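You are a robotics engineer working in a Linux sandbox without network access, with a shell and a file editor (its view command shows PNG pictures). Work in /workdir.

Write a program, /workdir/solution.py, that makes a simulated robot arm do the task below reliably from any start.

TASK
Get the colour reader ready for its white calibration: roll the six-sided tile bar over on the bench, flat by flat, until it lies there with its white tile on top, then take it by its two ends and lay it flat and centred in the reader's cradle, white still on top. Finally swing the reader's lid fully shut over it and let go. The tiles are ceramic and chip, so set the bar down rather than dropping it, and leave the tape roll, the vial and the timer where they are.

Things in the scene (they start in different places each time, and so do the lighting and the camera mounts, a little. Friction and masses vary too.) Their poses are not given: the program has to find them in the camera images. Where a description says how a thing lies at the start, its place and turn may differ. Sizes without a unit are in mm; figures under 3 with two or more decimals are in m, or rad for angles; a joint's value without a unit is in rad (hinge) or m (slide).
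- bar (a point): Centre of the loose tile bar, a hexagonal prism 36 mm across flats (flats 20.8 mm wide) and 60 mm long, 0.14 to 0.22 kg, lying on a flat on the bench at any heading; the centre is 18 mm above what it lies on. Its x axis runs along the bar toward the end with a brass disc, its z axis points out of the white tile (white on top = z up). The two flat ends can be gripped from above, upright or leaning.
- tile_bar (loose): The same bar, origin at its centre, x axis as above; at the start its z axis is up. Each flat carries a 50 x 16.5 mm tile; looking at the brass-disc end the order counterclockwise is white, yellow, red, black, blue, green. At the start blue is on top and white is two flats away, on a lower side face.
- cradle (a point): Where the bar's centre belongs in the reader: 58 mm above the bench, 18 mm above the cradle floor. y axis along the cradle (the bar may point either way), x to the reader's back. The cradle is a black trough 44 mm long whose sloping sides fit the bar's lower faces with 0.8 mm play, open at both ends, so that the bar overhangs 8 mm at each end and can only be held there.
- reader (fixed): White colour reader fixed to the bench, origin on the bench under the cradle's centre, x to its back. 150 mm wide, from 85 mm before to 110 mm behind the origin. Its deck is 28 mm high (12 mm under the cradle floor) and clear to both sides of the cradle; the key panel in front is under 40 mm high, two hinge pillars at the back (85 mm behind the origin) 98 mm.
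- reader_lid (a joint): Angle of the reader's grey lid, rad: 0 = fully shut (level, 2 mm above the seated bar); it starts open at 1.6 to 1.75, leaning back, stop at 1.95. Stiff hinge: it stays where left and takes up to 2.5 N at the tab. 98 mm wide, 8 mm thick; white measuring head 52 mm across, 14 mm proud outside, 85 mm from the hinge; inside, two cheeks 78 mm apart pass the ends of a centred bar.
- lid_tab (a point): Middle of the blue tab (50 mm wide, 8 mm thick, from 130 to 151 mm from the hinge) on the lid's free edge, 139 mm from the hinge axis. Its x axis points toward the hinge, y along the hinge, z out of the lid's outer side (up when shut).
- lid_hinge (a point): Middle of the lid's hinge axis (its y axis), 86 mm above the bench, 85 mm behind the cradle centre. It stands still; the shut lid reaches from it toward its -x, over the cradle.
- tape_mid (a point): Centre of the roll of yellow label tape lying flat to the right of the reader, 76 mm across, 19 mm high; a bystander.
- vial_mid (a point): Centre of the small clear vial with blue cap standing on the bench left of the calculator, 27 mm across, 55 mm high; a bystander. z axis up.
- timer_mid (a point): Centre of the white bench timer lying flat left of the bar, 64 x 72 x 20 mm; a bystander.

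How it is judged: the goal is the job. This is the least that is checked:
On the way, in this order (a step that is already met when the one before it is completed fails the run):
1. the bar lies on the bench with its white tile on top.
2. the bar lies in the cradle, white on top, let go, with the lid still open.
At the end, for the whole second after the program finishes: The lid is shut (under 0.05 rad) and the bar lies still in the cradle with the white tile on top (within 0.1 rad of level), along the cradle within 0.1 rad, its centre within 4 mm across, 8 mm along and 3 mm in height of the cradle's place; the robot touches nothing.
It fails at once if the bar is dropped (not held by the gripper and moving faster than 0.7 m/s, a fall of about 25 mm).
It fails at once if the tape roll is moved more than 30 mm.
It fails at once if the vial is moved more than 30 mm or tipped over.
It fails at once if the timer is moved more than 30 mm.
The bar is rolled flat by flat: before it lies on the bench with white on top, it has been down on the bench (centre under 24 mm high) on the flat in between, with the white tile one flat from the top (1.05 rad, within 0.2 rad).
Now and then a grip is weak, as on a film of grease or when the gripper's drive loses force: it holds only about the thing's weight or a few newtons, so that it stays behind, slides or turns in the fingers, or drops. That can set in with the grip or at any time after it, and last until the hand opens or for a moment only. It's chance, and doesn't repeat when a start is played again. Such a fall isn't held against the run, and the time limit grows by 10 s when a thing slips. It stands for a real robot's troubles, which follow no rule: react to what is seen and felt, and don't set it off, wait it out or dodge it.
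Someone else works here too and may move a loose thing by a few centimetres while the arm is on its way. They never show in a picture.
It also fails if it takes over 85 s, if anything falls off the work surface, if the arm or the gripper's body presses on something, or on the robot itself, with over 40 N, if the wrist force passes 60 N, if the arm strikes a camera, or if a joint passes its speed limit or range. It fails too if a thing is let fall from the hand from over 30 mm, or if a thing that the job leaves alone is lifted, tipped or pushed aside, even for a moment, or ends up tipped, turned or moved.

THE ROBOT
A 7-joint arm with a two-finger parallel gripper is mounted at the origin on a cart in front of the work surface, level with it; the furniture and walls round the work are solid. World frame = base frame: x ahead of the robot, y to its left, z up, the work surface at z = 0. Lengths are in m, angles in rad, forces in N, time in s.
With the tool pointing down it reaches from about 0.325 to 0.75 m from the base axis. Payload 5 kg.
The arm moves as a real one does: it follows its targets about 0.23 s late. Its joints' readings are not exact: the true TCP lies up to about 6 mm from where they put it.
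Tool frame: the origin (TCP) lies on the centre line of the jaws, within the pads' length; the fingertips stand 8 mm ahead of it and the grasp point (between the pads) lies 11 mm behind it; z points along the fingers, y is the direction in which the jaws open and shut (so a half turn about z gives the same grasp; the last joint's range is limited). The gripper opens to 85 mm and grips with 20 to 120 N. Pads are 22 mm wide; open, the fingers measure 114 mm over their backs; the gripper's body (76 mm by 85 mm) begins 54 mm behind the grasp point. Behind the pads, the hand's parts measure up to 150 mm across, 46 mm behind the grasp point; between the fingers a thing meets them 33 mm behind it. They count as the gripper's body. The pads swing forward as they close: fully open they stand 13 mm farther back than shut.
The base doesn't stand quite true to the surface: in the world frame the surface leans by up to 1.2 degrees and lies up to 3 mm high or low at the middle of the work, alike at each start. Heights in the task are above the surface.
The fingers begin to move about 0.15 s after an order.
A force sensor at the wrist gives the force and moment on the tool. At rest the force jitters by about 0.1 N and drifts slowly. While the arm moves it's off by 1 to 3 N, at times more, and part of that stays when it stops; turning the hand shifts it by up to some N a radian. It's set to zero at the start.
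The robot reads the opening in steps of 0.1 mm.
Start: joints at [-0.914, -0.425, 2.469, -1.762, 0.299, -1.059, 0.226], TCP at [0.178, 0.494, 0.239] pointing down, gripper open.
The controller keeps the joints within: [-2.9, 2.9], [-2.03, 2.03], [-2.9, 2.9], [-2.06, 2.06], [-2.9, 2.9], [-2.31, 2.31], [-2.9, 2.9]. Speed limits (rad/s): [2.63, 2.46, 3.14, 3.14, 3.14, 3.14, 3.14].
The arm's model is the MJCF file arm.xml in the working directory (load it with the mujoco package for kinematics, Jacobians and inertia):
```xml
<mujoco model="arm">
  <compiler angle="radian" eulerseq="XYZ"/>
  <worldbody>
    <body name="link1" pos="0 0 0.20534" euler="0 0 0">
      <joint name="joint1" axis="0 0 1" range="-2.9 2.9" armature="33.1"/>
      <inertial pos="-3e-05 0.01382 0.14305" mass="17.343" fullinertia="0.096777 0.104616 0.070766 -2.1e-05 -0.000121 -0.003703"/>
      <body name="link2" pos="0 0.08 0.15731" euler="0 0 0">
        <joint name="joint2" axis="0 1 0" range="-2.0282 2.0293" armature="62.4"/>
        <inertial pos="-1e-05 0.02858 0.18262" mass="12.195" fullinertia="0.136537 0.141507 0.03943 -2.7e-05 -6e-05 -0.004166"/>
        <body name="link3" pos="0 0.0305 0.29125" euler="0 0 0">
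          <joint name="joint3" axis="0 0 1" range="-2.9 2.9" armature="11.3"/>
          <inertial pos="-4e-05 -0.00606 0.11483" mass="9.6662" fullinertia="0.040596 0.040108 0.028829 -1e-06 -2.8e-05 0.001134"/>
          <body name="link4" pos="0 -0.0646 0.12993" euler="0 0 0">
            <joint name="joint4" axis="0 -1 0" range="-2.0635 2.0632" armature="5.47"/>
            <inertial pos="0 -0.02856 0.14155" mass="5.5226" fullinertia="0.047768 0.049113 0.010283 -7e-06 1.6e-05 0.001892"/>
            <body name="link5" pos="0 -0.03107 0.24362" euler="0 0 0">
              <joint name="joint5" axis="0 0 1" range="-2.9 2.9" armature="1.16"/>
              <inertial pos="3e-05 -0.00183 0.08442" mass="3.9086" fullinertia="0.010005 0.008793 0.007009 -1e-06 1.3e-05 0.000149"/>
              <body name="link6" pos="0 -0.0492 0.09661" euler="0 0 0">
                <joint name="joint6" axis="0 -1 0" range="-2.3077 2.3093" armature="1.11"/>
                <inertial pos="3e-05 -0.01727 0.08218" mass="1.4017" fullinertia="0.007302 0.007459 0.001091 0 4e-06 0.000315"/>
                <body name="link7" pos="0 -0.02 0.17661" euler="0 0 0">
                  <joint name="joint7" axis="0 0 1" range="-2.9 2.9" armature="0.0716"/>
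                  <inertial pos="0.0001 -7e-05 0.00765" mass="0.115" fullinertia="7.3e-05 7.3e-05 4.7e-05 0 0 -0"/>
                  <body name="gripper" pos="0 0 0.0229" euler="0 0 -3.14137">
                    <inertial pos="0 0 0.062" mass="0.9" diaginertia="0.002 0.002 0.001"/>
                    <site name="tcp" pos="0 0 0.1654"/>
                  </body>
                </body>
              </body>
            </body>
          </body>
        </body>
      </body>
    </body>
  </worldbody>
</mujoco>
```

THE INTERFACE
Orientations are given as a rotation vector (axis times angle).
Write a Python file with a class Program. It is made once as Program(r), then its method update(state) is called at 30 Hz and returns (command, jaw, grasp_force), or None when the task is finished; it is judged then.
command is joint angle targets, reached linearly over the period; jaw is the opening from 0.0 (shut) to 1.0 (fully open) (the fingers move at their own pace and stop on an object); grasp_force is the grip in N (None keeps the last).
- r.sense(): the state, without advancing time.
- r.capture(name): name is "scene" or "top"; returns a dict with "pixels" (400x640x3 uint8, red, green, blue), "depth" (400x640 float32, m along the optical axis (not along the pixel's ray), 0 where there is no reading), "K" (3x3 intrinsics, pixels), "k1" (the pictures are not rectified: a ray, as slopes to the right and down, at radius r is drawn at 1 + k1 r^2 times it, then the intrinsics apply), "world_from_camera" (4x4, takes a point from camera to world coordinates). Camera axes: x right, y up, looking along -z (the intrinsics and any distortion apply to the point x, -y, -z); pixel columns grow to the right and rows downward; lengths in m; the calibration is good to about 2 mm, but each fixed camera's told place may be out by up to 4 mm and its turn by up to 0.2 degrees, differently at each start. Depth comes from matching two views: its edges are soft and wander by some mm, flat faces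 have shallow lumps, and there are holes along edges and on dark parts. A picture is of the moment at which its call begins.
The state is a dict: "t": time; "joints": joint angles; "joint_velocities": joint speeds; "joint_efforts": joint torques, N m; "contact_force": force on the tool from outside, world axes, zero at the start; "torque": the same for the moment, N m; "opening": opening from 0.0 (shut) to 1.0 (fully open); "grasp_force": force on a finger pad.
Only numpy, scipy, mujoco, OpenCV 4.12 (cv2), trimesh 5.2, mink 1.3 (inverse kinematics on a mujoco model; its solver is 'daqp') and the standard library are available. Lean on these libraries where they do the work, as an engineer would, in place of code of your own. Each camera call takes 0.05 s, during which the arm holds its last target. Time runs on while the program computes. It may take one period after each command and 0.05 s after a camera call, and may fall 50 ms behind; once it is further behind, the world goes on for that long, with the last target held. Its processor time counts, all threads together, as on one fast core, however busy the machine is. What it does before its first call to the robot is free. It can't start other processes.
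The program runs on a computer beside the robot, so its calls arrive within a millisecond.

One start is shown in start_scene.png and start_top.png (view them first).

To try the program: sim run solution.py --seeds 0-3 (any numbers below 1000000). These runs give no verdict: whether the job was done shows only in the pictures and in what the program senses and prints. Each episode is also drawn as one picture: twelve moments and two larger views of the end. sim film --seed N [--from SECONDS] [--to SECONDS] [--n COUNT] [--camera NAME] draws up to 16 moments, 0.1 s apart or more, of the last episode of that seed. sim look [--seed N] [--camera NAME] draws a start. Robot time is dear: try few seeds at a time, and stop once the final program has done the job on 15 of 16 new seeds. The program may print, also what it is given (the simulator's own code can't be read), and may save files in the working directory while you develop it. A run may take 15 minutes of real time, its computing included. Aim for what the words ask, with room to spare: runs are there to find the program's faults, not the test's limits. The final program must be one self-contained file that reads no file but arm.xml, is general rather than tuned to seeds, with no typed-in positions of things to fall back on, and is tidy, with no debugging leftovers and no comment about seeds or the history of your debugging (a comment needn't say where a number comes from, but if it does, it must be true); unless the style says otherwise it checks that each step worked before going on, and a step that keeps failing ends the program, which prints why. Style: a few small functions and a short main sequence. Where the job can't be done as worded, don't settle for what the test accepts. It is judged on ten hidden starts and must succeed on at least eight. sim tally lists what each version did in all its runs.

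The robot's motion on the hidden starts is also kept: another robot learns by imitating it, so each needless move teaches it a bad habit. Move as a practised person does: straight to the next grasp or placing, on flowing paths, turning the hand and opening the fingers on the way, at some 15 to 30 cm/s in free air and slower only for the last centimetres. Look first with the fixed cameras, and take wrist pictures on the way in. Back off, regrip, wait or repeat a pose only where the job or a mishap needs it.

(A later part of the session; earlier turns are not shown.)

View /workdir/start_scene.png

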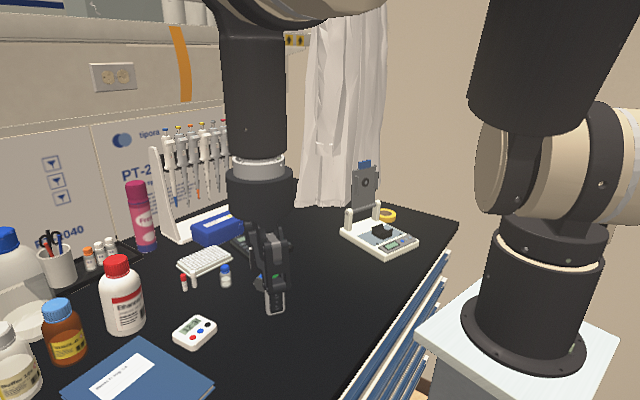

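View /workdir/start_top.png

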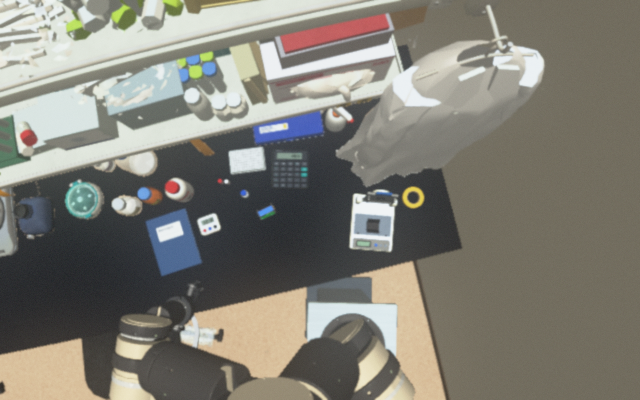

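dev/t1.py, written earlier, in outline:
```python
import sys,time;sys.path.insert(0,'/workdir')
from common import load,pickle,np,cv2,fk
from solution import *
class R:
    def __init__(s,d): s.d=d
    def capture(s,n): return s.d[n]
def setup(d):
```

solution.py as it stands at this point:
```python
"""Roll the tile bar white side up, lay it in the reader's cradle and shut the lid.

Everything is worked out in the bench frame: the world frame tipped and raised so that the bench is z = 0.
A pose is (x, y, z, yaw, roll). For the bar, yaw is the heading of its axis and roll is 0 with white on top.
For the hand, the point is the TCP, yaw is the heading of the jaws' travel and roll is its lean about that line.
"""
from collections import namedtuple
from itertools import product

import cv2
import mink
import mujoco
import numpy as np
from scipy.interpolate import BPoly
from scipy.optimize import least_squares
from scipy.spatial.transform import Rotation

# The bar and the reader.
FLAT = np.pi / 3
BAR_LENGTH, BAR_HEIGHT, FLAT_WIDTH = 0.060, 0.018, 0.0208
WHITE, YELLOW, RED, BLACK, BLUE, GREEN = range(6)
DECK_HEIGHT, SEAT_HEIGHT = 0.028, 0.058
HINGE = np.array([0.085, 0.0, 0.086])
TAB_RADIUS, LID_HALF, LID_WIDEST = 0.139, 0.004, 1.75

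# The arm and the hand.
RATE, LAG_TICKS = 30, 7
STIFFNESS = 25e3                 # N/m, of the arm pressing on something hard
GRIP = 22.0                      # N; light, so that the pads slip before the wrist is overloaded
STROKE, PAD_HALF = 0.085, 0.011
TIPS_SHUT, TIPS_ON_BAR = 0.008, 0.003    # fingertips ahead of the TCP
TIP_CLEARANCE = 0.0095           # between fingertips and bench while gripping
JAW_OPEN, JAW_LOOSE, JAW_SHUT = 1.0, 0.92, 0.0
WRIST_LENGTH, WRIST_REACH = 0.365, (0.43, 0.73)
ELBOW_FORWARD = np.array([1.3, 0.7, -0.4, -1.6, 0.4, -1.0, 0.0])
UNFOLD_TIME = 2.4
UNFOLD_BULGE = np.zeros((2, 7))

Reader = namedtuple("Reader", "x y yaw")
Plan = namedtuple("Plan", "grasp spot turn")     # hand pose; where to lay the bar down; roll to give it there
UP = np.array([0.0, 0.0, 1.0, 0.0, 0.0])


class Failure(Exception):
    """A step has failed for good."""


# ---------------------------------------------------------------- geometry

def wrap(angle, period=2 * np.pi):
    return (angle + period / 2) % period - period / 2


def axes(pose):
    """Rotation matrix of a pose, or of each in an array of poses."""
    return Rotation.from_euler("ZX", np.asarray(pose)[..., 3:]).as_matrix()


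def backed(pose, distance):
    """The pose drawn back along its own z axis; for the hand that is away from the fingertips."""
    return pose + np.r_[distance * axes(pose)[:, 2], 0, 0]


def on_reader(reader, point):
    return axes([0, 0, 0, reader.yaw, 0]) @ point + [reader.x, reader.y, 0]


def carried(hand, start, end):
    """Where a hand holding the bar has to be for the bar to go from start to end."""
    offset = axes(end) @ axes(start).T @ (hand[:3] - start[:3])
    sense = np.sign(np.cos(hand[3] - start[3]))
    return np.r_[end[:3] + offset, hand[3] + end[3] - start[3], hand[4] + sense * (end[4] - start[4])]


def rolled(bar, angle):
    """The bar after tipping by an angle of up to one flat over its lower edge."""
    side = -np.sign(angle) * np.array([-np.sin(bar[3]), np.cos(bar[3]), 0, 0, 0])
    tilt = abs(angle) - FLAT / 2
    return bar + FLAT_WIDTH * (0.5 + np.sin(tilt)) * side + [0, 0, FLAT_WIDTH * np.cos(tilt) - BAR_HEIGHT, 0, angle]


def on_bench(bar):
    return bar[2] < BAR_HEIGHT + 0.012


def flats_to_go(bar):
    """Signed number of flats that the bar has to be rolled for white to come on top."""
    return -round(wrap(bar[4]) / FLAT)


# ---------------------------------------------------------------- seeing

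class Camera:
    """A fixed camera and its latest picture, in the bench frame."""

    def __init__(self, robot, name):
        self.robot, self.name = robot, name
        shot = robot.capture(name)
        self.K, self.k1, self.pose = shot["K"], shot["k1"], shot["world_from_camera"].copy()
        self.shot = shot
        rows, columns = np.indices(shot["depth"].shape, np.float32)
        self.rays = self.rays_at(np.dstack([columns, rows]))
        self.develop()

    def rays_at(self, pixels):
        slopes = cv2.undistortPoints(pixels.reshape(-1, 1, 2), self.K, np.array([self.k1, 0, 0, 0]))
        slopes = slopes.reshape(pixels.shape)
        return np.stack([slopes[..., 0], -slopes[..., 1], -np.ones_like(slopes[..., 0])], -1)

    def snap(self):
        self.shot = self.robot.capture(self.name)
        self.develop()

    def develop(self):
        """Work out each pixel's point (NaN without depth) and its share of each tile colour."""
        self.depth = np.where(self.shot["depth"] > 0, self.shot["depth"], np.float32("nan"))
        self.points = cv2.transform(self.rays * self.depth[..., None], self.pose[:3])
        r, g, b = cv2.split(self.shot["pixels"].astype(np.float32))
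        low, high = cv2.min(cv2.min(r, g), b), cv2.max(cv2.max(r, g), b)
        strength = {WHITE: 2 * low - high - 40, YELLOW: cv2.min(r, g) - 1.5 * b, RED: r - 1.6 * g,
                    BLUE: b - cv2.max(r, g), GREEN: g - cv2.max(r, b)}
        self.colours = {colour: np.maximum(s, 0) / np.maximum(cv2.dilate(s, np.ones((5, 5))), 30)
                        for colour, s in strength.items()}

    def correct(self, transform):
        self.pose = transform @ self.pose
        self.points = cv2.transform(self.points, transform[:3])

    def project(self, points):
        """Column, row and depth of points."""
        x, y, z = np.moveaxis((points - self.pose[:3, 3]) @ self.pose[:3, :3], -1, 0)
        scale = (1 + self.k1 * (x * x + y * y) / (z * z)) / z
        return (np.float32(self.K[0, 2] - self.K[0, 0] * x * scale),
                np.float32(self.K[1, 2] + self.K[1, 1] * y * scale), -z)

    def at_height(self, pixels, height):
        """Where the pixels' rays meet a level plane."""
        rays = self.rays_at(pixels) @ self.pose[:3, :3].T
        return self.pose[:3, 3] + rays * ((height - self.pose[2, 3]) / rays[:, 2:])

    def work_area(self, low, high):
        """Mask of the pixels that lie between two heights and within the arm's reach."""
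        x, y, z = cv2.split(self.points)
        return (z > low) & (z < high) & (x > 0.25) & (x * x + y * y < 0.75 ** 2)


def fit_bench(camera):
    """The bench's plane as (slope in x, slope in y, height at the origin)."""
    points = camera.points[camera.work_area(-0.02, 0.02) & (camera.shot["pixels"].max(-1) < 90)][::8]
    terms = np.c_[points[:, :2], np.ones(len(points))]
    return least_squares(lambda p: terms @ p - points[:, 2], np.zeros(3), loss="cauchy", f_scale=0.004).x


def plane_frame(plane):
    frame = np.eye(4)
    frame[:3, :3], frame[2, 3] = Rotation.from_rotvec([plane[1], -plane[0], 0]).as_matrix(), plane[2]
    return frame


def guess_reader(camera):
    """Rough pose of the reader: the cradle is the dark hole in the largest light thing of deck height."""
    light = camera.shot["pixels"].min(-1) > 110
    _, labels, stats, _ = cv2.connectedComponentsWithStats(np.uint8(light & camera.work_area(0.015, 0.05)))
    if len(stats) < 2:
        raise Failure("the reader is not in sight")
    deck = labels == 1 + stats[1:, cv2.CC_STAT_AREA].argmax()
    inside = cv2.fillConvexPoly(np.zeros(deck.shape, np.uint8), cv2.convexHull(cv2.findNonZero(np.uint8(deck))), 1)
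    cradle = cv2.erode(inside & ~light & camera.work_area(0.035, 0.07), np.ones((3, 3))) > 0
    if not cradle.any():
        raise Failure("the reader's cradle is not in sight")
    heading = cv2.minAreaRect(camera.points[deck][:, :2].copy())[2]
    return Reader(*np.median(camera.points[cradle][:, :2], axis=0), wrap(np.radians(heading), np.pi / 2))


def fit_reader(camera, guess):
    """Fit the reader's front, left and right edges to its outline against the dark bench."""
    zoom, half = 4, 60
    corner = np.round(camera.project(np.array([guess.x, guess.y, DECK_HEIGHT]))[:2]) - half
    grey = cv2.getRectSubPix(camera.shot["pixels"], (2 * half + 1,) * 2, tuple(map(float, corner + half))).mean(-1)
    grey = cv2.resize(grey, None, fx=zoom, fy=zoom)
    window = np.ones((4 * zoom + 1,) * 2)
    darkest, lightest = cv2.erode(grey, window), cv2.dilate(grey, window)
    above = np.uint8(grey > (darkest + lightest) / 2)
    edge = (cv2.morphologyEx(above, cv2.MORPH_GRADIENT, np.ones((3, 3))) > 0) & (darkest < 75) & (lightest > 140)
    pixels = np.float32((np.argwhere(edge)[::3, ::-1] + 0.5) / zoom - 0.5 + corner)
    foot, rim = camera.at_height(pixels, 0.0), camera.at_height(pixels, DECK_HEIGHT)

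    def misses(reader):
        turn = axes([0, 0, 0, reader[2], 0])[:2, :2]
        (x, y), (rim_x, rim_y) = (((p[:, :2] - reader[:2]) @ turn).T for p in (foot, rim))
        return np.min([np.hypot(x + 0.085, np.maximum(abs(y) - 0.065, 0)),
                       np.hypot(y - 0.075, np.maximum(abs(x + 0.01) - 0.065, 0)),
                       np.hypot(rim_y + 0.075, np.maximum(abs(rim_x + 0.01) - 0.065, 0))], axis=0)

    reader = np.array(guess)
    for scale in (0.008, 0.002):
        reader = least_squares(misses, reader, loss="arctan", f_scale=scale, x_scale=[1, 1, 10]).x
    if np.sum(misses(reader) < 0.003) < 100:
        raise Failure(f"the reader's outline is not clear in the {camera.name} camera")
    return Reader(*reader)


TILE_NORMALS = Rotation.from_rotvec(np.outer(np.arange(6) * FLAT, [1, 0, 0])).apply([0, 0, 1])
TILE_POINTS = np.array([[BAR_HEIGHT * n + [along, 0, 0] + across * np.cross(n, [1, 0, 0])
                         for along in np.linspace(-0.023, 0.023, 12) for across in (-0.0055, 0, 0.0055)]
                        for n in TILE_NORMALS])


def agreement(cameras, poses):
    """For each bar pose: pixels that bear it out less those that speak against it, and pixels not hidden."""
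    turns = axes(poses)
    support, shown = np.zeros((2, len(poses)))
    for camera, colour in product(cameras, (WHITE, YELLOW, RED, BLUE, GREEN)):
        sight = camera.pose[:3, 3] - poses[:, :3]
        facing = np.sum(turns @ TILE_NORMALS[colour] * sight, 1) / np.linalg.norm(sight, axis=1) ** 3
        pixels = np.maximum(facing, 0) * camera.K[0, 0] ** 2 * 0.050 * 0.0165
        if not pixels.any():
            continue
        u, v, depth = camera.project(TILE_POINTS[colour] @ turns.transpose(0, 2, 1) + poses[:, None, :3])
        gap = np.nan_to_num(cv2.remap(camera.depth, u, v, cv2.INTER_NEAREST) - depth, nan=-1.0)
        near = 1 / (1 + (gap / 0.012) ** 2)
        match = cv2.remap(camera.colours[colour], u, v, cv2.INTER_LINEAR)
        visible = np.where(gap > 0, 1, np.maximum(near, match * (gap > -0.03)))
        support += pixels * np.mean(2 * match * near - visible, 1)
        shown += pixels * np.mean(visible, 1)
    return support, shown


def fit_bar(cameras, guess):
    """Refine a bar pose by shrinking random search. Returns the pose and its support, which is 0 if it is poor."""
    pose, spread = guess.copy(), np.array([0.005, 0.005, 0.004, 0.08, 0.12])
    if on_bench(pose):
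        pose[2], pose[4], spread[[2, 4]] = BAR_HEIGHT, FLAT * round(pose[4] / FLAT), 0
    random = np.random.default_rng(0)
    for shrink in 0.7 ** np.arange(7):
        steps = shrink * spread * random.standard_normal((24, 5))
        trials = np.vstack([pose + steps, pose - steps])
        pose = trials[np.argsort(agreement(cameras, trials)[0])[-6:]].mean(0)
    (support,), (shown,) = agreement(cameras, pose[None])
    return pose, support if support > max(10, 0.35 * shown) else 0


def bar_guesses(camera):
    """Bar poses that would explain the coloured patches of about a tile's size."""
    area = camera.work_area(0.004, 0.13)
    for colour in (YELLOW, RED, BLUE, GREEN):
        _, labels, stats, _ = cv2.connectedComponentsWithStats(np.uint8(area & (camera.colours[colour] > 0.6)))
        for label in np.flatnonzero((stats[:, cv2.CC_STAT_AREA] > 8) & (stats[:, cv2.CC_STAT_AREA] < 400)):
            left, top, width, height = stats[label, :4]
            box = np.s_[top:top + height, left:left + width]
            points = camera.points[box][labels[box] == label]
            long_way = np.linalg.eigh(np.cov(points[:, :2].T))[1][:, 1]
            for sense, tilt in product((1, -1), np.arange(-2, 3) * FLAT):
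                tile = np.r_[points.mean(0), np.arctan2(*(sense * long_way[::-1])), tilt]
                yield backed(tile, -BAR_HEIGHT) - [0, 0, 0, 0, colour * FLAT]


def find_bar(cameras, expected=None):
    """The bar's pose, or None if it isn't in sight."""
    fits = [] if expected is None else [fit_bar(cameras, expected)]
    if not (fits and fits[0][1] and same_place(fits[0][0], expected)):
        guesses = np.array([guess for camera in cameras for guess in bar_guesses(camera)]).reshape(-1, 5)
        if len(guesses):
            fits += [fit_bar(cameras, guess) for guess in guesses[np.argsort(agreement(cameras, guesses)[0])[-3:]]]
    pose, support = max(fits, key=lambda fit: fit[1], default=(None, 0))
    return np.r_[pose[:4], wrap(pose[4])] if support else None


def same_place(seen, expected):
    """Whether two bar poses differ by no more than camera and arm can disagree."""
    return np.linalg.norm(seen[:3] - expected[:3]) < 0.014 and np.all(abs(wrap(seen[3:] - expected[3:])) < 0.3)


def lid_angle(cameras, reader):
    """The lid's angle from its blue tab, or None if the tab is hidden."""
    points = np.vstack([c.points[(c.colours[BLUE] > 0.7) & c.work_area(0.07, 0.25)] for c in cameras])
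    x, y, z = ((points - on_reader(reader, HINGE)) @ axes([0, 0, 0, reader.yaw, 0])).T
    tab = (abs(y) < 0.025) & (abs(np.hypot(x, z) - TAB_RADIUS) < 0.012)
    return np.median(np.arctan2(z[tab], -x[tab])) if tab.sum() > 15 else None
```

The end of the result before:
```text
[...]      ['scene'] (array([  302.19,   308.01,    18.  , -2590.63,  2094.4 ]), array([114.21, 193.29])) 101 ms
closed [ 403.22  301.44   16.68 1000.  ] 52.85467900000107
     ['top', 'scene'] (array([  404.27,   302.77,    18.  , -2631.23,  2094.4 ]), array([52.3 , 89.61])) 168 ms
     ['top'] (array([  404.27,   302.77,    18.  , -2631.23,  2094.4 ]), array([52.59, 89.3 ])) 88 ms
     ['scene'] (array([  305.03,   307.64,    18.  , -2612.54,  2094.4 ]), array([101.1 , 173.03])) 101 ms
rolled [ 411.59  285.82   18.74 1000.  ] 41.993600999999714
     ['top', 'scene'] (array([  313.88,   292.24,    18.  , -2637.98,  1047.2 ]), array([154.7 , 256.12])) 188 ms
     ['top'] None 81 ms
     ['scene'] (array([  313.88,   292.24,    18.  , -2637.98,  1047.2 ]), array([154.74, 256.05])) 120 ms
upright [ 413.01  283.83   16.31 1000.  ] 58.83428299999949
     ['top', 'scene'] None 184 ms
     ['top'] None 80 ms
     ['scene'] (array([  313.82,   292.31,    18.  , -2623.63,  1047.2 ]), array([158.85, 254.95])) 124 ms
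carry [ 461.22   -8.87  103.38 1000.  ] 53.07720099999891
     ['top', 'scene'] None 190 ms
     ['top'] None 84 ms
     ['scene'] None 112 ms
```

```bash
cd /workdir/dev; cat > t2.py <<'E'
from t1 import *
rows=[]
for s in (3,5):
    r,cams,a,W=setup(load(s));o=[]
    for c in cams:
        rd=a
        z=9;u,v,_=c.project(on_reader(rd,np.array([0,0,.04])));u0,v0=int(u)-48,int(v)-40
        im=cv2.resize(c.shot['pixels'][v0:v0+80,u0:u0+96,::-1],None,fx=z,fy=z,interpolation=cv2.INTER_CUBIC);im=(255*(im/255)**.7).astype(np.uint8)
        def line(P,col):
            u,v,_=c.project(np.array([on_reader(rd,np.array(p)/1000) for p in P]));cv2.polylines(im,[((np.c_[u-u0,v-v0]+.5)*z).astype(np.int32)],True,col,1)
        for h,col in((0,(0,0,255)),(28,(0,200,0))): line([(-85,-75,h),(-85,75,h),(110,75,h),(110,-75,h)],col)
        for h,col in((28,(0,0,255)),(54,(0,200,0))): line([(-23,-22,h),(-23,22,h),(23,22,h),(23,-22,h)],col)
        line([(85,-60,86),(85,60,86)],(255,0,0))
        o.append(im)
        L=(c.points-on_reader(rd,np.zeros(3)))@axes([0,0,0,rd.yaw,0])*1000
        if c.name=='scene':
            k=(abs(L[...,2]-14)<7)&(abs(L[...,1])<60)&(abs(L[...,0]+85)<25);print('front',np.median(L[k,0]),k.sum())
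            k=(abs(L[...,2]-14)<7)&(abs(L[...,0])<60)&(abs(L[...,1]-75)<25);print('left',np.median(L[k,1]),k.sum())
        k=(abs(L[...,0]-45)<15)&(abs(L[...,1])<50)&(L[...,2]<60);print('deck',np.median(L[k,2]))
    rows.append(np.hstack(o))
cv2.imwrite('../pics/a.png',np.vstack(rows))
E
python t2.py
```

View /workdir/pics/a.png

```text
z [np.float64(-1.0), np.float64(-1.0)] guess [463.17 -72.82  27.43] top [468.28 -75.57  42.23] scene-top [ 9.37 -2.97 -1.54] ms [372.85  56.13  96.59]
deck 30.755868181586266
front -89.87792594007264 73
left 82.97501836878516 124
deck 27.116071432828903
z [np.float64(-5.6), np.float64(0.0)] guess [ 431.5    34.27 -110.77] top [ 421.3    26.41 -110.76] scene-top [10.46  2.46 10.69] ms [255.12  65.31 142.42]
deck 26.800991035997868
front -91.52110879001924 124
left 72.59032372035146 121
deck 27.984512969851494
```

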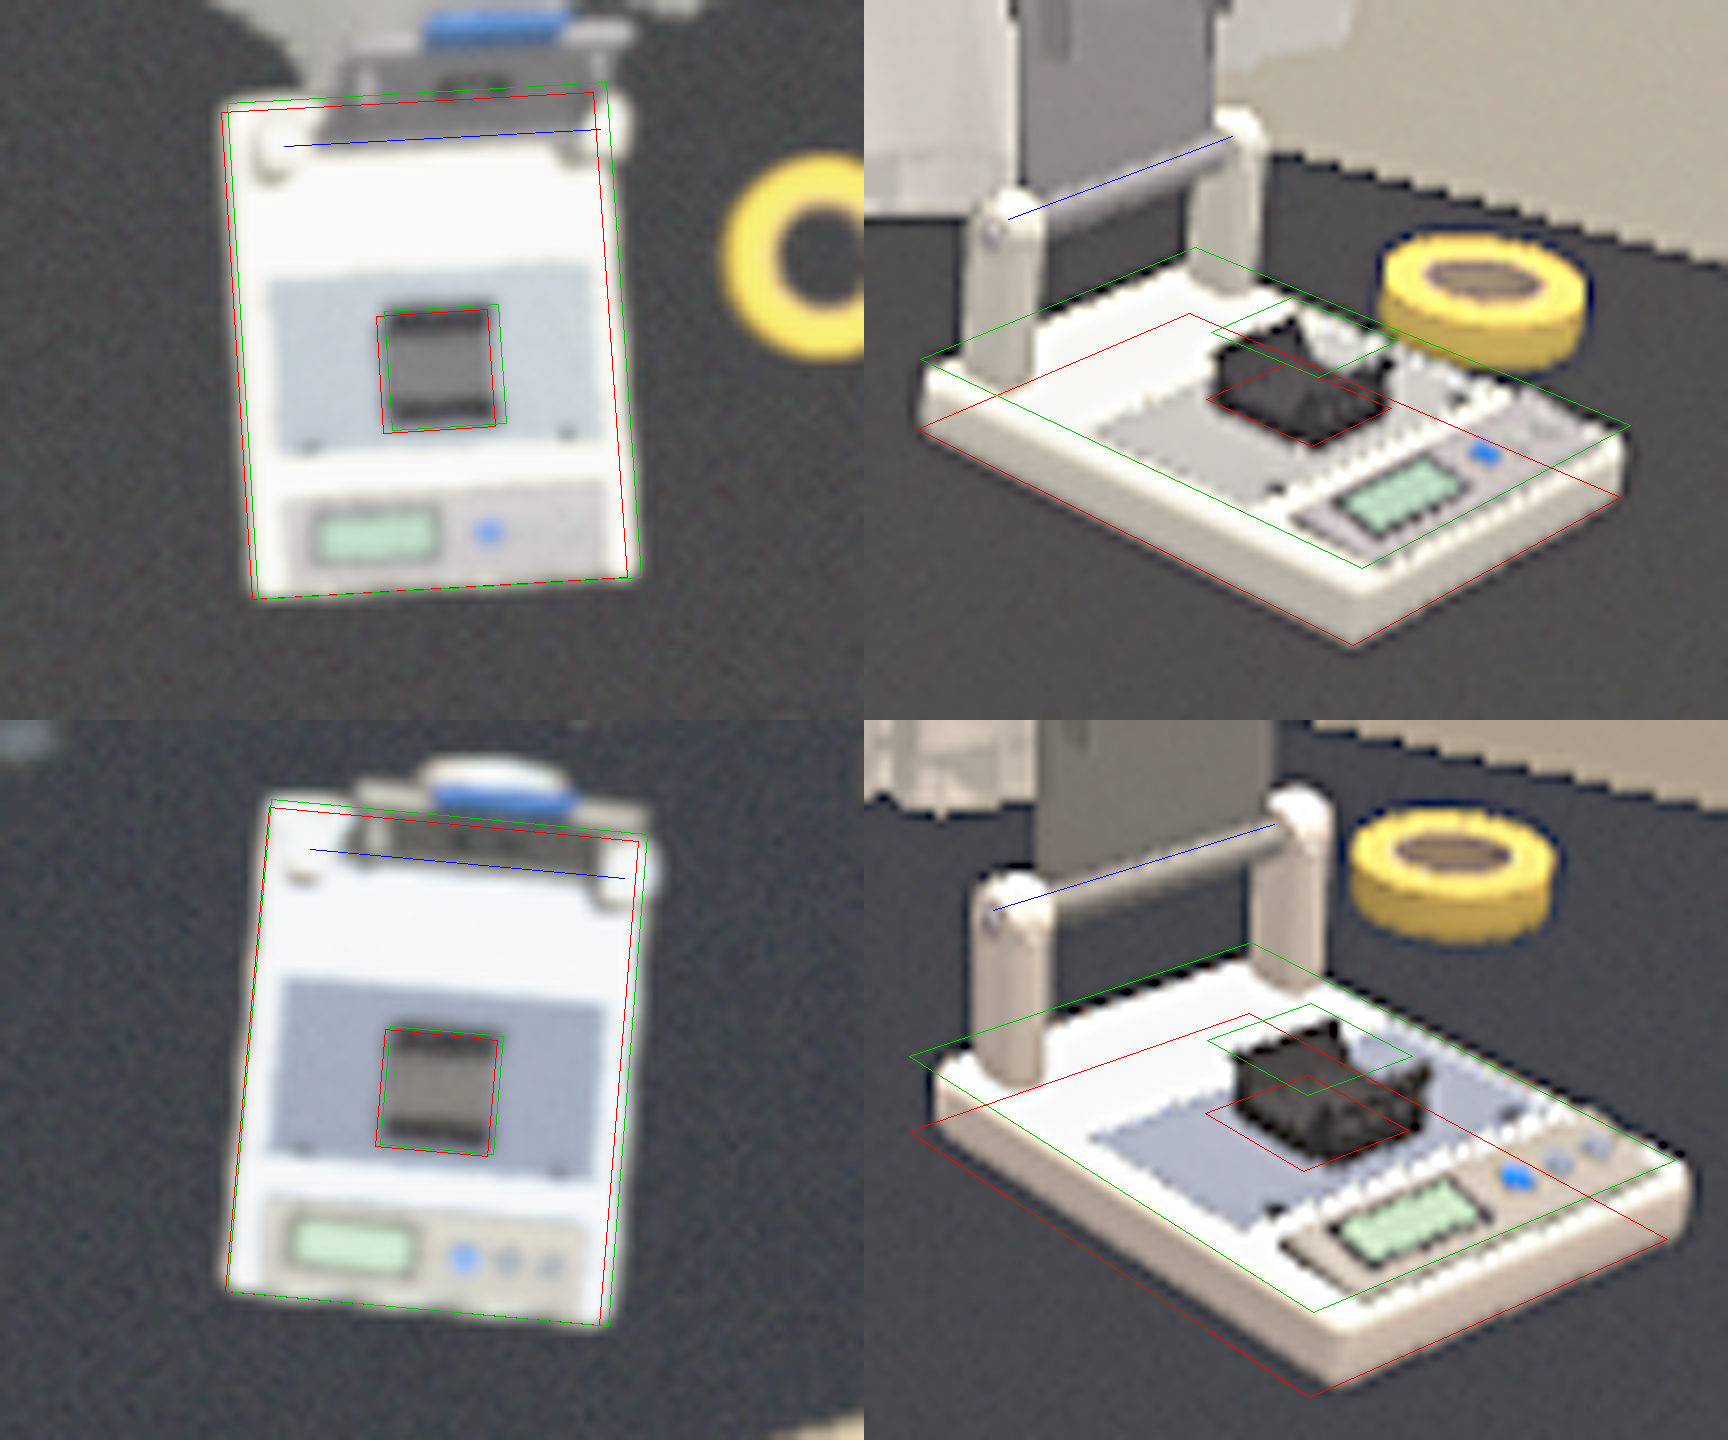

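```bash
cd /workdir; python - <<'E'
s=open('solution.py').read()
a=s.index('class Camera:');b=s.index('def fit_bench')
s=s[:a]+'''class Camera:
    """A fixed camera and its latest picture, cropped to the work area."""

    def __init__(self, robot, name):
        self.robot, self.name = robot, name
        shot = robot.capture(name)
        self.K, self.k1, self.pose = shot["K"].copy(), shot["k1"], shot["world_from_camera"].copy()
        u, v, _ = self.project(np.array(list(product((0.27, 0.68), (-0.3, 0.55), (0.0, 0.25)))))
        left, top = max(int(u.min()), 0), max(int(v.min()), 0)
        self.window = np.s_[top:int(v.max()), left:int(u.max())]
        self.K[:2, 2] -= left, top
        rows, columns = np.indices(shot["depth"][self.window].shape, np.float32)
        self.rays = self.rays_at(np.dstack([columns, rows]))
        self.snap(shot)

    def rays_at(self, pixels):
        slopes = cv2.undistortPoints(pixels.reshape(-1, 1, 2), self.K, np.array([self.k1, 0, 0, 0]))
        return (np.insert(slopes, 2, 1, axis=2) * np.float32([1, -1, -1])).reshape(*pixels.shape[:-1], 3)

    def snap(self, shot=None):
        """Take a picture; work out each pixel's point (NaN without depth) and its share of each tile colour."""
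        shot = shot or self.robot.capture(self.name)
        self.pixels, depth = shot["pixels"][self.window], shot["depth"][self.window]
        self.depth = np.where(depth > 0, depth, np.float32("nan"))
        self.points = cv2.transform(self.rays * self.depth[..., None], self.pose[:3])
        r, g, b = cv2.split(self.pixels.astype(np.float32))
        low, high = cv2.min(cv2.min(r, g), b), cv2.max(cv2.max(r, g), b)
        strength = np.vstack([2 * low - high - 40, cv2.min(r, g) - 1.5 * b, r - 1.6 * g,
                              b - cv2.max(r, g), g - cv2.max(r, b)]).clip(0)
        self.colours = (strength / cv2.dilate(strength, np.ones((5, 5))).clip(30)).reshape(5, *r.shape)

    def correct(self, transform):
        self.pose = transform @ self.pose
        self.points = cv2.transform(self.points, transform[:3])

    def project(self, points):
        """Column, row and depth of points."""
        x, y, z = np.moveaxis(np.float32((points - self.pose[:3, 3]) @ self.pose[:3, :3]), -1, 0)
        scale = (1 + self.k1 * (x * x + y * y) / (z * z)) / z
        (fx, _, cx), (_, fy, cy), _ = self.K.tolist()
        return np.float32(cx - fx * x * scale), np.float32(cy + fy * y * scale), -z

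    def work_area(self, low, high):
        """Mask of the pixels that lie between two heights and within the arm's reach."""
        x, y, z = cv2.split(self.points)
        return (z > low) & (z < high) & (x > 0.25) & (x * x + y * y < 0.75 ** 2)


'''+s[b:]
s=s.replace('camera.shot["pixels"]','camera.pixels')
a=s.index('def fit_reader');b=s.index('def fit_bar')
s=s[:a]+'''def outline_rays(camera, centre):
    """Rays through the borders between white and dark things round a point, to a fraction of a pixel."""
    zoom, half = 4, 56
    middle = np.round(camera.project(centre)[:2])
    grey = cv2.getRectSubPix(camera.pixels.mean(-1, np.float32), (2 * half + 1,) * 2, middle.tolist())
    grey = cv2.resize(grey, None, fx=zoom, fy=zoom)
    window = np.ones((4 * zoom + 1,) * 2)
    darkest, lightest = cv2.erode(grey, window), cv2.dilate(grey, window)
    border = cv2.morphologyEx(np.uint8(grey > (darkest + lightest) / 2), cv2.MORPH_GRADIENT, np.ones((3, 3)))
    pixels = np.argwhere((border > 0) & (darkest < 75) & (lightest > 140))[::5, ::-1]
    return camera.rays_at(np.float32((pixels + 0.5) / zoom - 0.5 + middle - half)) @ camera.pose[:3, :3].T


def fit_reader(camera, guess):
    """Fit the rounded front, left and right edges of the reader's body to its outline against the bench."""
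    rays = outline_rays(camera, on_reader(guess, [0, 0, DECK_HEIGHT]))
    edges = [(0, -0.085, ROUNDING), (1, 0.075, ROUNDING), (1, -0.075, DECK_HEIGHT - ROUNDING)]

    def misses(change):
        x, y, yaw = guess + change[:3]
        turn = axes([0, 0, 0, yaw, 0])
        eye, ray, found = (camera.pose[:3, 3] - [x, y, 0]) @ turn, rays @ turn, []
        for axis, side, height in edges:
            hit = eye + ray * ((height - eye[2]) / ray[:, 2:])
            steepness = -ray[:, 2] / np.hypot(ray[:, axis], ray[:, 2])
            outside = (np.sign(side) * hit[:, axis] - abs(side) + ROUNDING) * steepness - ROUNDING - change[3]
            found.append(np.hypot(outside, np.maximum(abs(hit[:, 1 - axis]) - 0.06, 0)))
        return np.min(found, axis=0)

    change, most = np.zeros(4), np.array([0.025, 0.025, 0.12, 0.003])      # x, y, yaw, glare round the outline
    for scale in (0.008, 0.002):
        change = least_squares(misses, change, loss="arctan", f_scale=scale, x_scale=most / 10,
                               bounds=(-most, most), ftol=1e-4).x
    if np.sum(misses(change) < 0.002) < 60:
        raise Failure(f"the reader's outline is not clear in the {camera.name} camera")
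    global DBG; DBG=(change*1000,np.sum(misses(change) < 0.002))
    return Reader(*(guess + change[:3]))


TILE_NORMALS = Rotation.from_rotvec(np.outer(TILE_ANGLES, [1, 0, 0])).apply([0, 0, 1])
TILE_POINTS = np.array([BAR_HEIGHT * n + [along, 0, 0] + across * np.cross(n, [1, 0, 0])
                        for n, along, across in product(TILE_NORMALS, np.linspace(-0.023, 0.023, 10), (-0.0055, 0, 0.0055))])


def agreement(cameras, poses):
    """For each bar pose: the pixels that bear it out less those that speak against it, and the pixels not hidden."""
    turns = axes(poses).transpose(0, 2, 1)
    points, normals = TILE_POINTS @ turns + poses[:, None, :3], TILE_NORMALS @ turns
    per_tile = len(TILE_POINTS) // 5
    support, shown = np.zeros((2, len(poses)))
    for camera in cameras:
        sight = camera.pose[:3, 3] - poses[:, None, :3]
        facing = np.sum(normals * sight, -1).clip(0) / np.linalg.norm(sight, axis=-1) ** 3
        weight = np.repeat(facing * camera.K[0, 0] ** 2 * TILE_AREA / per_tile, per_tile, axis=1)
        u, v, depth = camera.project(points)
        gap = np.fmax(cv2.remap(camera.depth, u, v, cv2.INTER_NEAREST) - depth, -1)
        near = 1 / (1 + (gap / 0.012) ** 2)
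        rows, columns = camera.depth.shape
        layer = np.repeat(np.arange(5, dtype=np.float32), per_tile)
        match = cv2.remap(camera.colours.reshape(-1, columns), u, v + rows * layer, cv2.INTER_LINEAR)
        visible = np.where(gap > 0, 1, np.maximum(near, match * (gap > -0.03)))
        support += np.sum(weight * (2 * match * near - visible), 1)
        shown += np.sum(weight * visible, 1)
    return support, shown


'''+s[b:]
s=s.replace('WHITE, YELLOW, RED, BLACK, BLUE, GREEN = range(6)','WHITE, YELLOW, RED, BLUE, GREEN = range(5)      # the black tile can\'t be told from the bench\nTILE_ANGLES, TILE_AREA = FLAT * np.array([0, 1, 2, 4, 5]), 0.050 * 0.0165')
s=s.replace('DECK_HEIGHT, SEAT_HEIGHT = 0.028, 0.058','DECK_HEIGHT, ROUNDING, SEAT_HEIGHT = 0.028, 0.005, 0.058')
s=s.replace('colour * FLAT]','TILE_ANGLES[colour]]')
s=s.replace('# The bar and the reader.','cv2.setNumThreads(1)\n\n# The bar and the reader.')
open('solution.py','w').write(s)
E
cd dev; sed -i "s/print('z',/import solution;print(cams[0].depth.shape,cams[1].depth.shape,solution.DBG,'z',/" t1.py;  OMP_NUM_THREADS=1 OPENBLAS_NUM_THREADS=1 python t1.py; python t2.py >/dev/null
```

View /workdir/pics/a.png

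```text
(138, 291) (265, 367) (array([-4.05, -6.  , -5.69, -1.14]), np.int64(190)) z [np.float64(1.5), np.float64(-3.3)] guess [ 497.19  -34.48 -258.28] top [ 496.19  -34.24 -245.  ] scene-top [-4.05 -6.   -5.69] ms [31.67 22.26 57.14]
     ['top', 'scene'] (array([ 475.29,  390.52,   18.  , 1728.17, 2094.4 ]), array([105.75, 207.24])) 53 ms
     ['top'] (array([ 476.31,  386.8 ,   18.  , 1726.31, 2094.4 ]), array([55.02, 90.36])) 26 ms
     ['scene'] (array([ 474.65,  391.23,   18.  , 1721.98, 2094.4 ]), array([ 58.88, 119.86])) 28 ms
    lid None None
(143, 290) (259, 364) (array([ 7.02, -6.58,  3.57, -1.06]), np.int64(202)) z [np.float64(-7.0), np.float64(-5.3)] guess [518.49  22.18 222.87] top [519.82  20.96 223.56] scene-top [ 7.02 -6.58  3.57] ms [81.33 24.03 61.95]
     ['top', 'scene'] (array([ 453.45,  238.86,   18.  , -757.48, 2094.4 ]), array([ 62.2 , 102.56])) 49 ms
     ['top'] (array([ 453.48,  239.17,   18.  , -772.65, 2094.4 ]), array([ 63.9 , 102.17])) 26 ms
     ['scene'] None 26 ms
    lid 1.659462712669642 1.6862130113984404
(143, 285) (258, 365) (array([-2.13, -1.4 ,  2.57, -1.03]), np.int64(208)) z [np.float64(-0.7), np.float64(-6.5)] guess [ 482.65   -4.62 -222.22] top [ 478.63   -6.41 -204.73] scene-top [-2.13 -1.4   2.57] ms [28.41 27.88 81.43]
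     ['top', 'scene'] (array([  472.27,   327.99,    18.  , -2857.29,  2094.4 ]), array([ 80.05, 150.19])) 75 ms
     ['top'] (array([  471.19,   326.55,    18.  , -2912.14,  2094.4 ]), array([46.78, 87.42])) 39 ms
     ['scene'] (array([ 471.11,  331.02,   18.  , 3237.97, 2094.4 ]), array([41.67, 66.78])) 27 ms
    lid 1.6167467606625605 1.6416016745757689
(139, 285) (255, 364) (array([ 4.54,  2.2 ,  1.51, -0.98]), np.int64(196)) z [np.float64(-1.0), np.float64(-1.0)] guess [463.14 -72.84  27.43] top [468.64 -75.92  41.57] scene-top [4.54 2.2  1.51] ms [22.44 17.31 52.9 ]
     ['top', 'scene'] (array([  432.99,   289.41,    18.  , -2251.71,  2094.4 ]), array([ 60.64, 103.68])) 49 ms
     ['top'] (array([  432.59,   289.24,    18.  , -2235.85,  2094.4 ]), array([57.89, 93.63])) 28 ms
     ['scene'] None 30 ms
    lid 1.6831234373926067 1.7099202366045194
(146, 291) (258, 359) (array([-0.74, -8.67,  4.76, -3.  ]), np.int64(203)) z [np.float64(-4.8), np.float64(0.3)] guess [ 456.19  -26.14 -221.57] top [ 450.44  -22.57 -214.22] scene-top [-0.74 -8.67  4.76] ms [23.04 18.98 60.62]
     ['top', 'scene'] (array([  470.11,   313.03,    18.  , -1970.99,  2094.4 ]), array([118.36, 205.7 ])) 49 ms
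     ['top'] (array([  470.19,   311.21,    18.  , -1998.56,  2094.4 ]), array([63.6 , 97.89])) 24 ms
     ['scene'] (array([  467.45,   315.83,    18.  , -2193.37,  2094.4 ]), array([ 74.67, 129.28])) 30 ms
    lid 1.7098952255138125 1.7353275910819004
(140, 284) (256, 357) (array([ 0.54, -6.38,  6.34, -3.  ]), np.int64(207)) z [np.float64(-5.6), np.float64(0.0)] guess [ 431.5    34.26 -110.77] top [ 422.66   25.94 -107.83] scene-top [ 0.54 -6.38  6.34] ms [21.09 16.89 59.22]
     ['top', 'scene'] (array([  404.19,   304.31,    18.  , -2632.05,  2094.4 ]), array([ 60.19, 118.57])) 54 ms
     ['top'] (array([  401.61,   302.52,    18.  , -2627.84,  2094.4 ]), array([56.84, 90.23])) 25 ms
     ['scene'] None 29 ms
    lid 1.5850871348770794 1.6160321024276756
(140, 284) (256, 357) (array([ 0.3 , -6.51,  3.14, -3.  ]), np.int64(211)) z [np.float64(-5.5), np.float64(-0.1)] guess [ 424.69   28.24 -115.71] top [ 422.98   25.81 -105.7 ] scene-top [ 0.3  -6.51  3.14] ms [115.66  17.71  60.26]
start [ 181.66  494.6   244.22 1000.  ] 7.605338000000295
     ['top', 'scene'] (array([  403.22,   304.46,    18.  , -2670.98,  2094.4 ]), array([ 53.77, 116.55])) 51 ms
     ['top'] (array([  401.62,   302.77,    18.  , -2623.63,  2094.4 ]), array([55.66, 88.96])) 23 ms
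     ['scene'] None 30 ms
hover [ 387.    333.31   78.59 1000.  ] 8.105768000000069
     ['top', 'scene'] (array([  402.75,   308.3 ,    18.  , -2600.94,  2094.4 ]), array([176.74, 347.43])) 49 ms
     ['top'] (array([  403.22,   303.  ,    18.  , -2600.55,  2094.4 ]), array([47.61, 90.14])) 25 ms
     ['scene'] (array([  402.35,   308.98,    18.  , -2591.84,  2094.4 ]), array([184.  , 262.36])) 29 ms
open [ 402.86  302.19   16.81 1000.  ] 7.882431999999717
     ['top', 'scene'] (array([  403.07,   308.77,    18.  , -2584.61,  2094.4 ]), array([115.06, 277.67])) 50 ms
     ['top'] (array([  401.36,   301.58,    18.  , -2592.12,  2094.4 ]), array([52.74, 90.09])) 26 ms
     ['scene'] (array([  401.56,   309.14,    18.  , -2596.89,  2094.4 ]), array([117.68, 194.98])) 32 ms
closed [ 403.22  301.44   16.63 1000.  ] 7.155250999999918
     ['top', 'scene'] (array([  405.21,   307.66,    18.  , -2593.75,  2094.4 ]), array([102.77, 250.74])) 47 ms
     ['top'] (array([  404.92,   302.73,    18.  , -2626.18,  2094.4 ]), array([54.59, 88.86])) 28 ms
     ['scene'] (array([  404.13,   308.3 ,    18.  , -2626.51,  2094.4 ]), array([100.73, 172.26])) 29 ms
rolled [ 411.59  285.82   18.69 1000.  ] 8.536297000000026
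     ['top', 'scene'] (array([  413.72,   293.55,    18.  , -2631.98,  1047.2 ]), array([154.83, 256.03])) 49 ms
     ['top'] None 22 ms
     ['scene'] (array([  413.72,   293.55,    18.  , -2631.98,  1047.2 ]), array([154.88, 255.96])) 31 ms
upright [ 413.01  283.83   16.26 1000.  ] 8.259339999999948
     ['top', 'scene'] (array([  413.99,   293.86,    18.  , -2620.31,  1047.2 ]), array([153.43, 251.8 ])) 50 ms
     ['top'] None 23 ms
     ['scene'] (array([  414.02,   293.83,    18.  , -2627.85,  1047.2 ]), array([153.71, 250.48])) 33 ms
carry [ 461.21   -8.86  103.38 1000.  ] 7.328562000000094
     ['top', 'scene'] None 48 ms
     ['top'] None 26 ms
     ['scene'] None 32 ms
Traceback (most recent call last):
  File "/workdir/dev/t2.py", line 8, in <module>
    im=cv2.resize(c.shot['pixels'][v0:v0+80,u0:u0+96,::-1],None,fx=z,fy=z,interpolation=cv2.INTER_CUBIC);im=(255*(im/255)**.7).astype(np.uint8)
                  ^^^^^^
AttributeError: 'Camera' object has no attribute 'shot'
```

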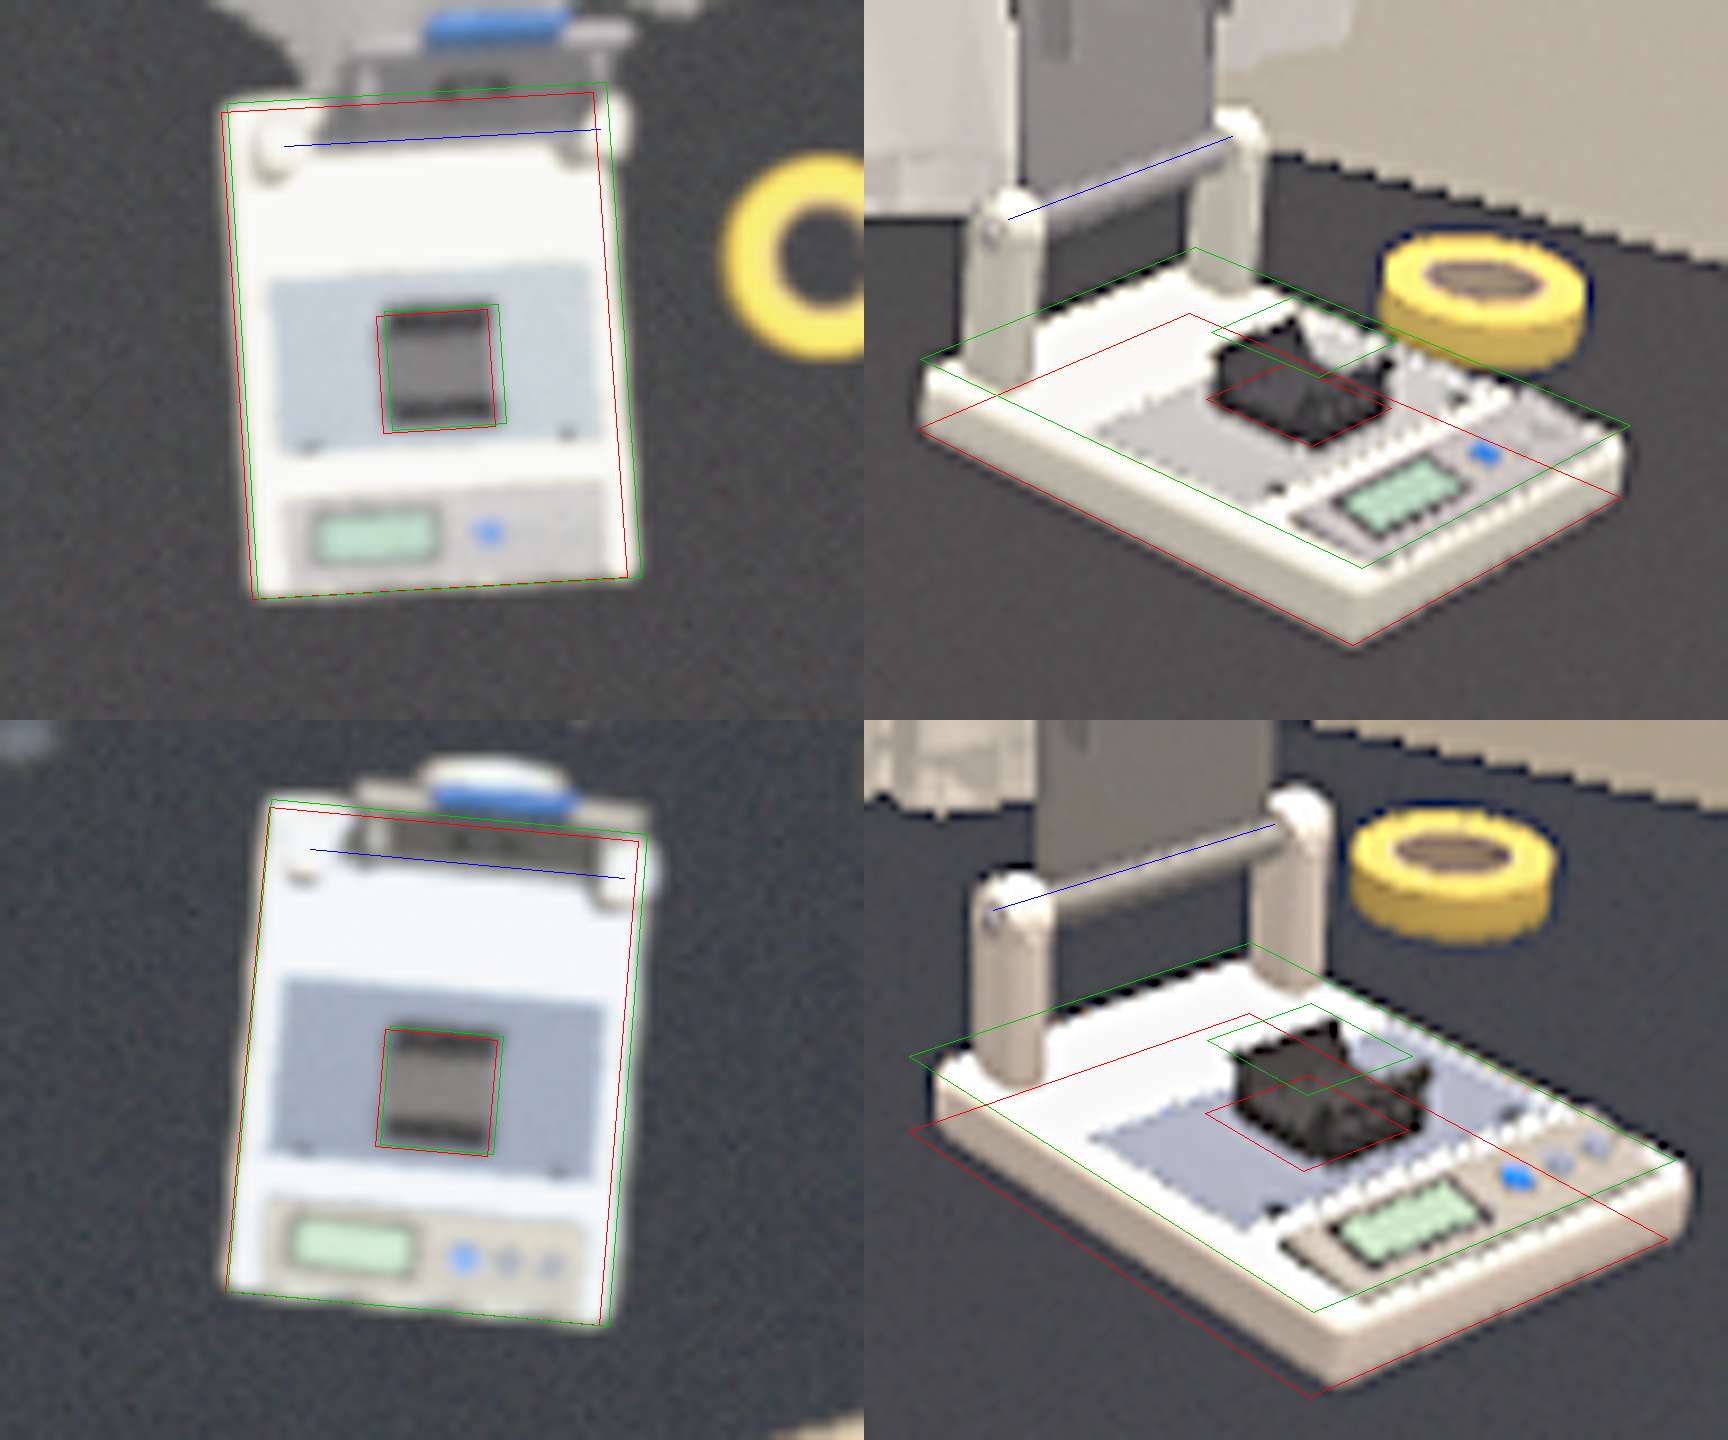

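```bash
cd /workdir/dev; cat > t3.py <<'E'
from t1 import *
from scipy.optimize import minimize
def onr(reader,p): return np.asarray(p)@axes([0,0,0,reader.yaw,0]).T+[reader.x,reader.y,0]
H=.04
def plan_view(c,rd,half):
    x,y=np.meshgrid(*[np.arange(-half,half+1)*1e-3]*2)
    u,v,_=c.project(onr(rd,np.dstack([x,y,0*x+H])))
    return cv2.remap(c.pixels.mean(-1,np.float32),u,v,cv2.INTER_CUBIC)
def yaw(c,rd):
    im=plan_view(c,rd,100);g=cv2.Scharr(im,-1,1,0)+1j*cv2.Scharr(im,-1,0,1);g=g[:,:150]
    return rd.yaw+np.angle(np.sum(g**4/(abs(g)**2+1e-6)))/4
def templ(c,rd,par):
    wb,wr,hr,hb=par
    eye=(c.pose[:3,3]-[rd.x,rd.y,0])@axes([0,0,0,rd.yaw,0]);n=55;t=np.zeros((4*(2*n+1),)*2,np.uint8)
    notch=11.3+(hr-40)*.577
    for prof in ([(-wb,28),(wb,28),(wb,40),(-wb,40)],[(11.3,40),(notch,hr),(wr,hb),(wb,40)],[(-11.3,40),(-notch,hr),(-wr,hb),(-wb,40)]):
        P=np.array([(x,y,z) for x,z in prof for y in(-22,22)])/1000;P=eye+(P-eye)*((H-eye[2])/(P[:,2:]-eye[2]))
        cv2.fillConvexPoly(t,cv2.convexHull(np.int32(np.round(((P[:,:2]*1000+n+.5)*4-.5)*16))),255,8,4)
    return cv2.GaussianBlur(cv2.resize(t,None,fx=.25,fy=.25,interpolation=cv2.INTER_AREA).astype(np.float32),(0,0),1.5)
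def match(c,rd,par):
    im=np.minimum(plan_view(c,rd,70),150);t=templ(c,rd,par);m=cv2.dilate(np.uint8(t>128),np.ones((13,13)))
    s=cv2.matchTemplate(im,t,cv2.TM_CCOEFF_NORMED,mask=m);v,_,l,_=cv2.minMaxLoc(s);return v,np.array(l)-15,im,t
S=[]
for s in range(6):
    r,cams,a,W=setup(load(s));g=guess_reader(cams[0]);y1=yaw(cams[0],g);print('yaw',(y1-a.yaw)*1000,(yaw(cams[0],g._replace(yaw=y1))-a.yaw)*1000)
    cams=[Camera(r,'top'),Camera(r,'scene')]
    for c in cams: c.correct(np.linalg.inv(plane_frame(fit_bench(c))))
    S.append((cams,a))
f=lambda p:np.mean([match(c,a,p)[0] for cams,a in S for c in cams[1:]])
p0=np.array([21,23,53,50.]);o=minimize(f,p0,method='Nelder-Mead',options=dict(maxfev=120,initial_simplex=np.vstack([p0,p0+3*np.eye(4)])));print(o.x,o.fun)
rows=[]
for cams,a in S:
    M=[match(c,a,o.x) for c in cams];b=[find_bar([c]) for c in cams]
    d=axes([0,0,0,a.yaw,0])[:2,:2]@(M[1][1]-M[0][1])
    print([(round(m[0],2),m[1]) for m in M],'scene-top cradle',d,'bar',None if b[1] is None else (b[1]-b[0])[:2]*1000)
    col=[]
    for v,l,im,t in M:
        im=cv2.cvtColor(cv2.resize(np.uint8(im.clip(0)*1.6),None,fx=2,fy=2),cv2.COLOR_GRAY2BGR);cs,_=cv2.findContours(np.uint8(cv2.resize(t,None,fx=2,fy=2)>128),0,1);cv2.drawContours(im,cs,-1,(0,0,255),1,offset=tuple(int(k) for k in (l+15)*2));col.append(im)
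    rows.append(np.vstack(col))
cv2.imwrite('../pics/a.png',np.hstack(rows))
E
python t3.py | grep -v guess
```

View /workdir/pics/a.png

```text
yaw 5.0482378104532435 5.155381008418586
yaw 1.643819686396375 1.6657896768810243
yaw 10.567311201571894 9.821981137480062
yaw -7.283433487816238 -7.308944459498035
yaw 8.105262622303183 8.543026636653433
yaw -0.1712698203343993 -0.03235841626954283
[20.99 21.55 51.52 51.33] -0.9323278168837229
[(-0.92, array([1, 0])), (-0.94, array([-3, -7]))] scene-top cradle [-5.58 -5.82] bar [-5.7  -1.57]
[(-0.92, array([1, 1])), (-0.92, array([ 5, -7]))] scene-top cradle [ 5.67 -6.91] bar None
[(-0.93, array([ 0, -1])), (-0.94, array([-3, -1]))] scene-top cradle [-2.94  0.61] bar [-2.2   3.06]
[(-0.81, array([1, 1])), (-0.91, array([4, 3]))] scene-top cradle [2.91 2.12] bar None
[(-0.92, array([1, 0])), (-0.94, array([ 2, -3]))] scene-top cradle [ 0.34 -3.14] bar [-3.48 -4.05]
[(-0.75, array([0, 0])), (-0.93, array([2, 0]))] scene-top cradle [ 1.99 -0.22] bar None
```

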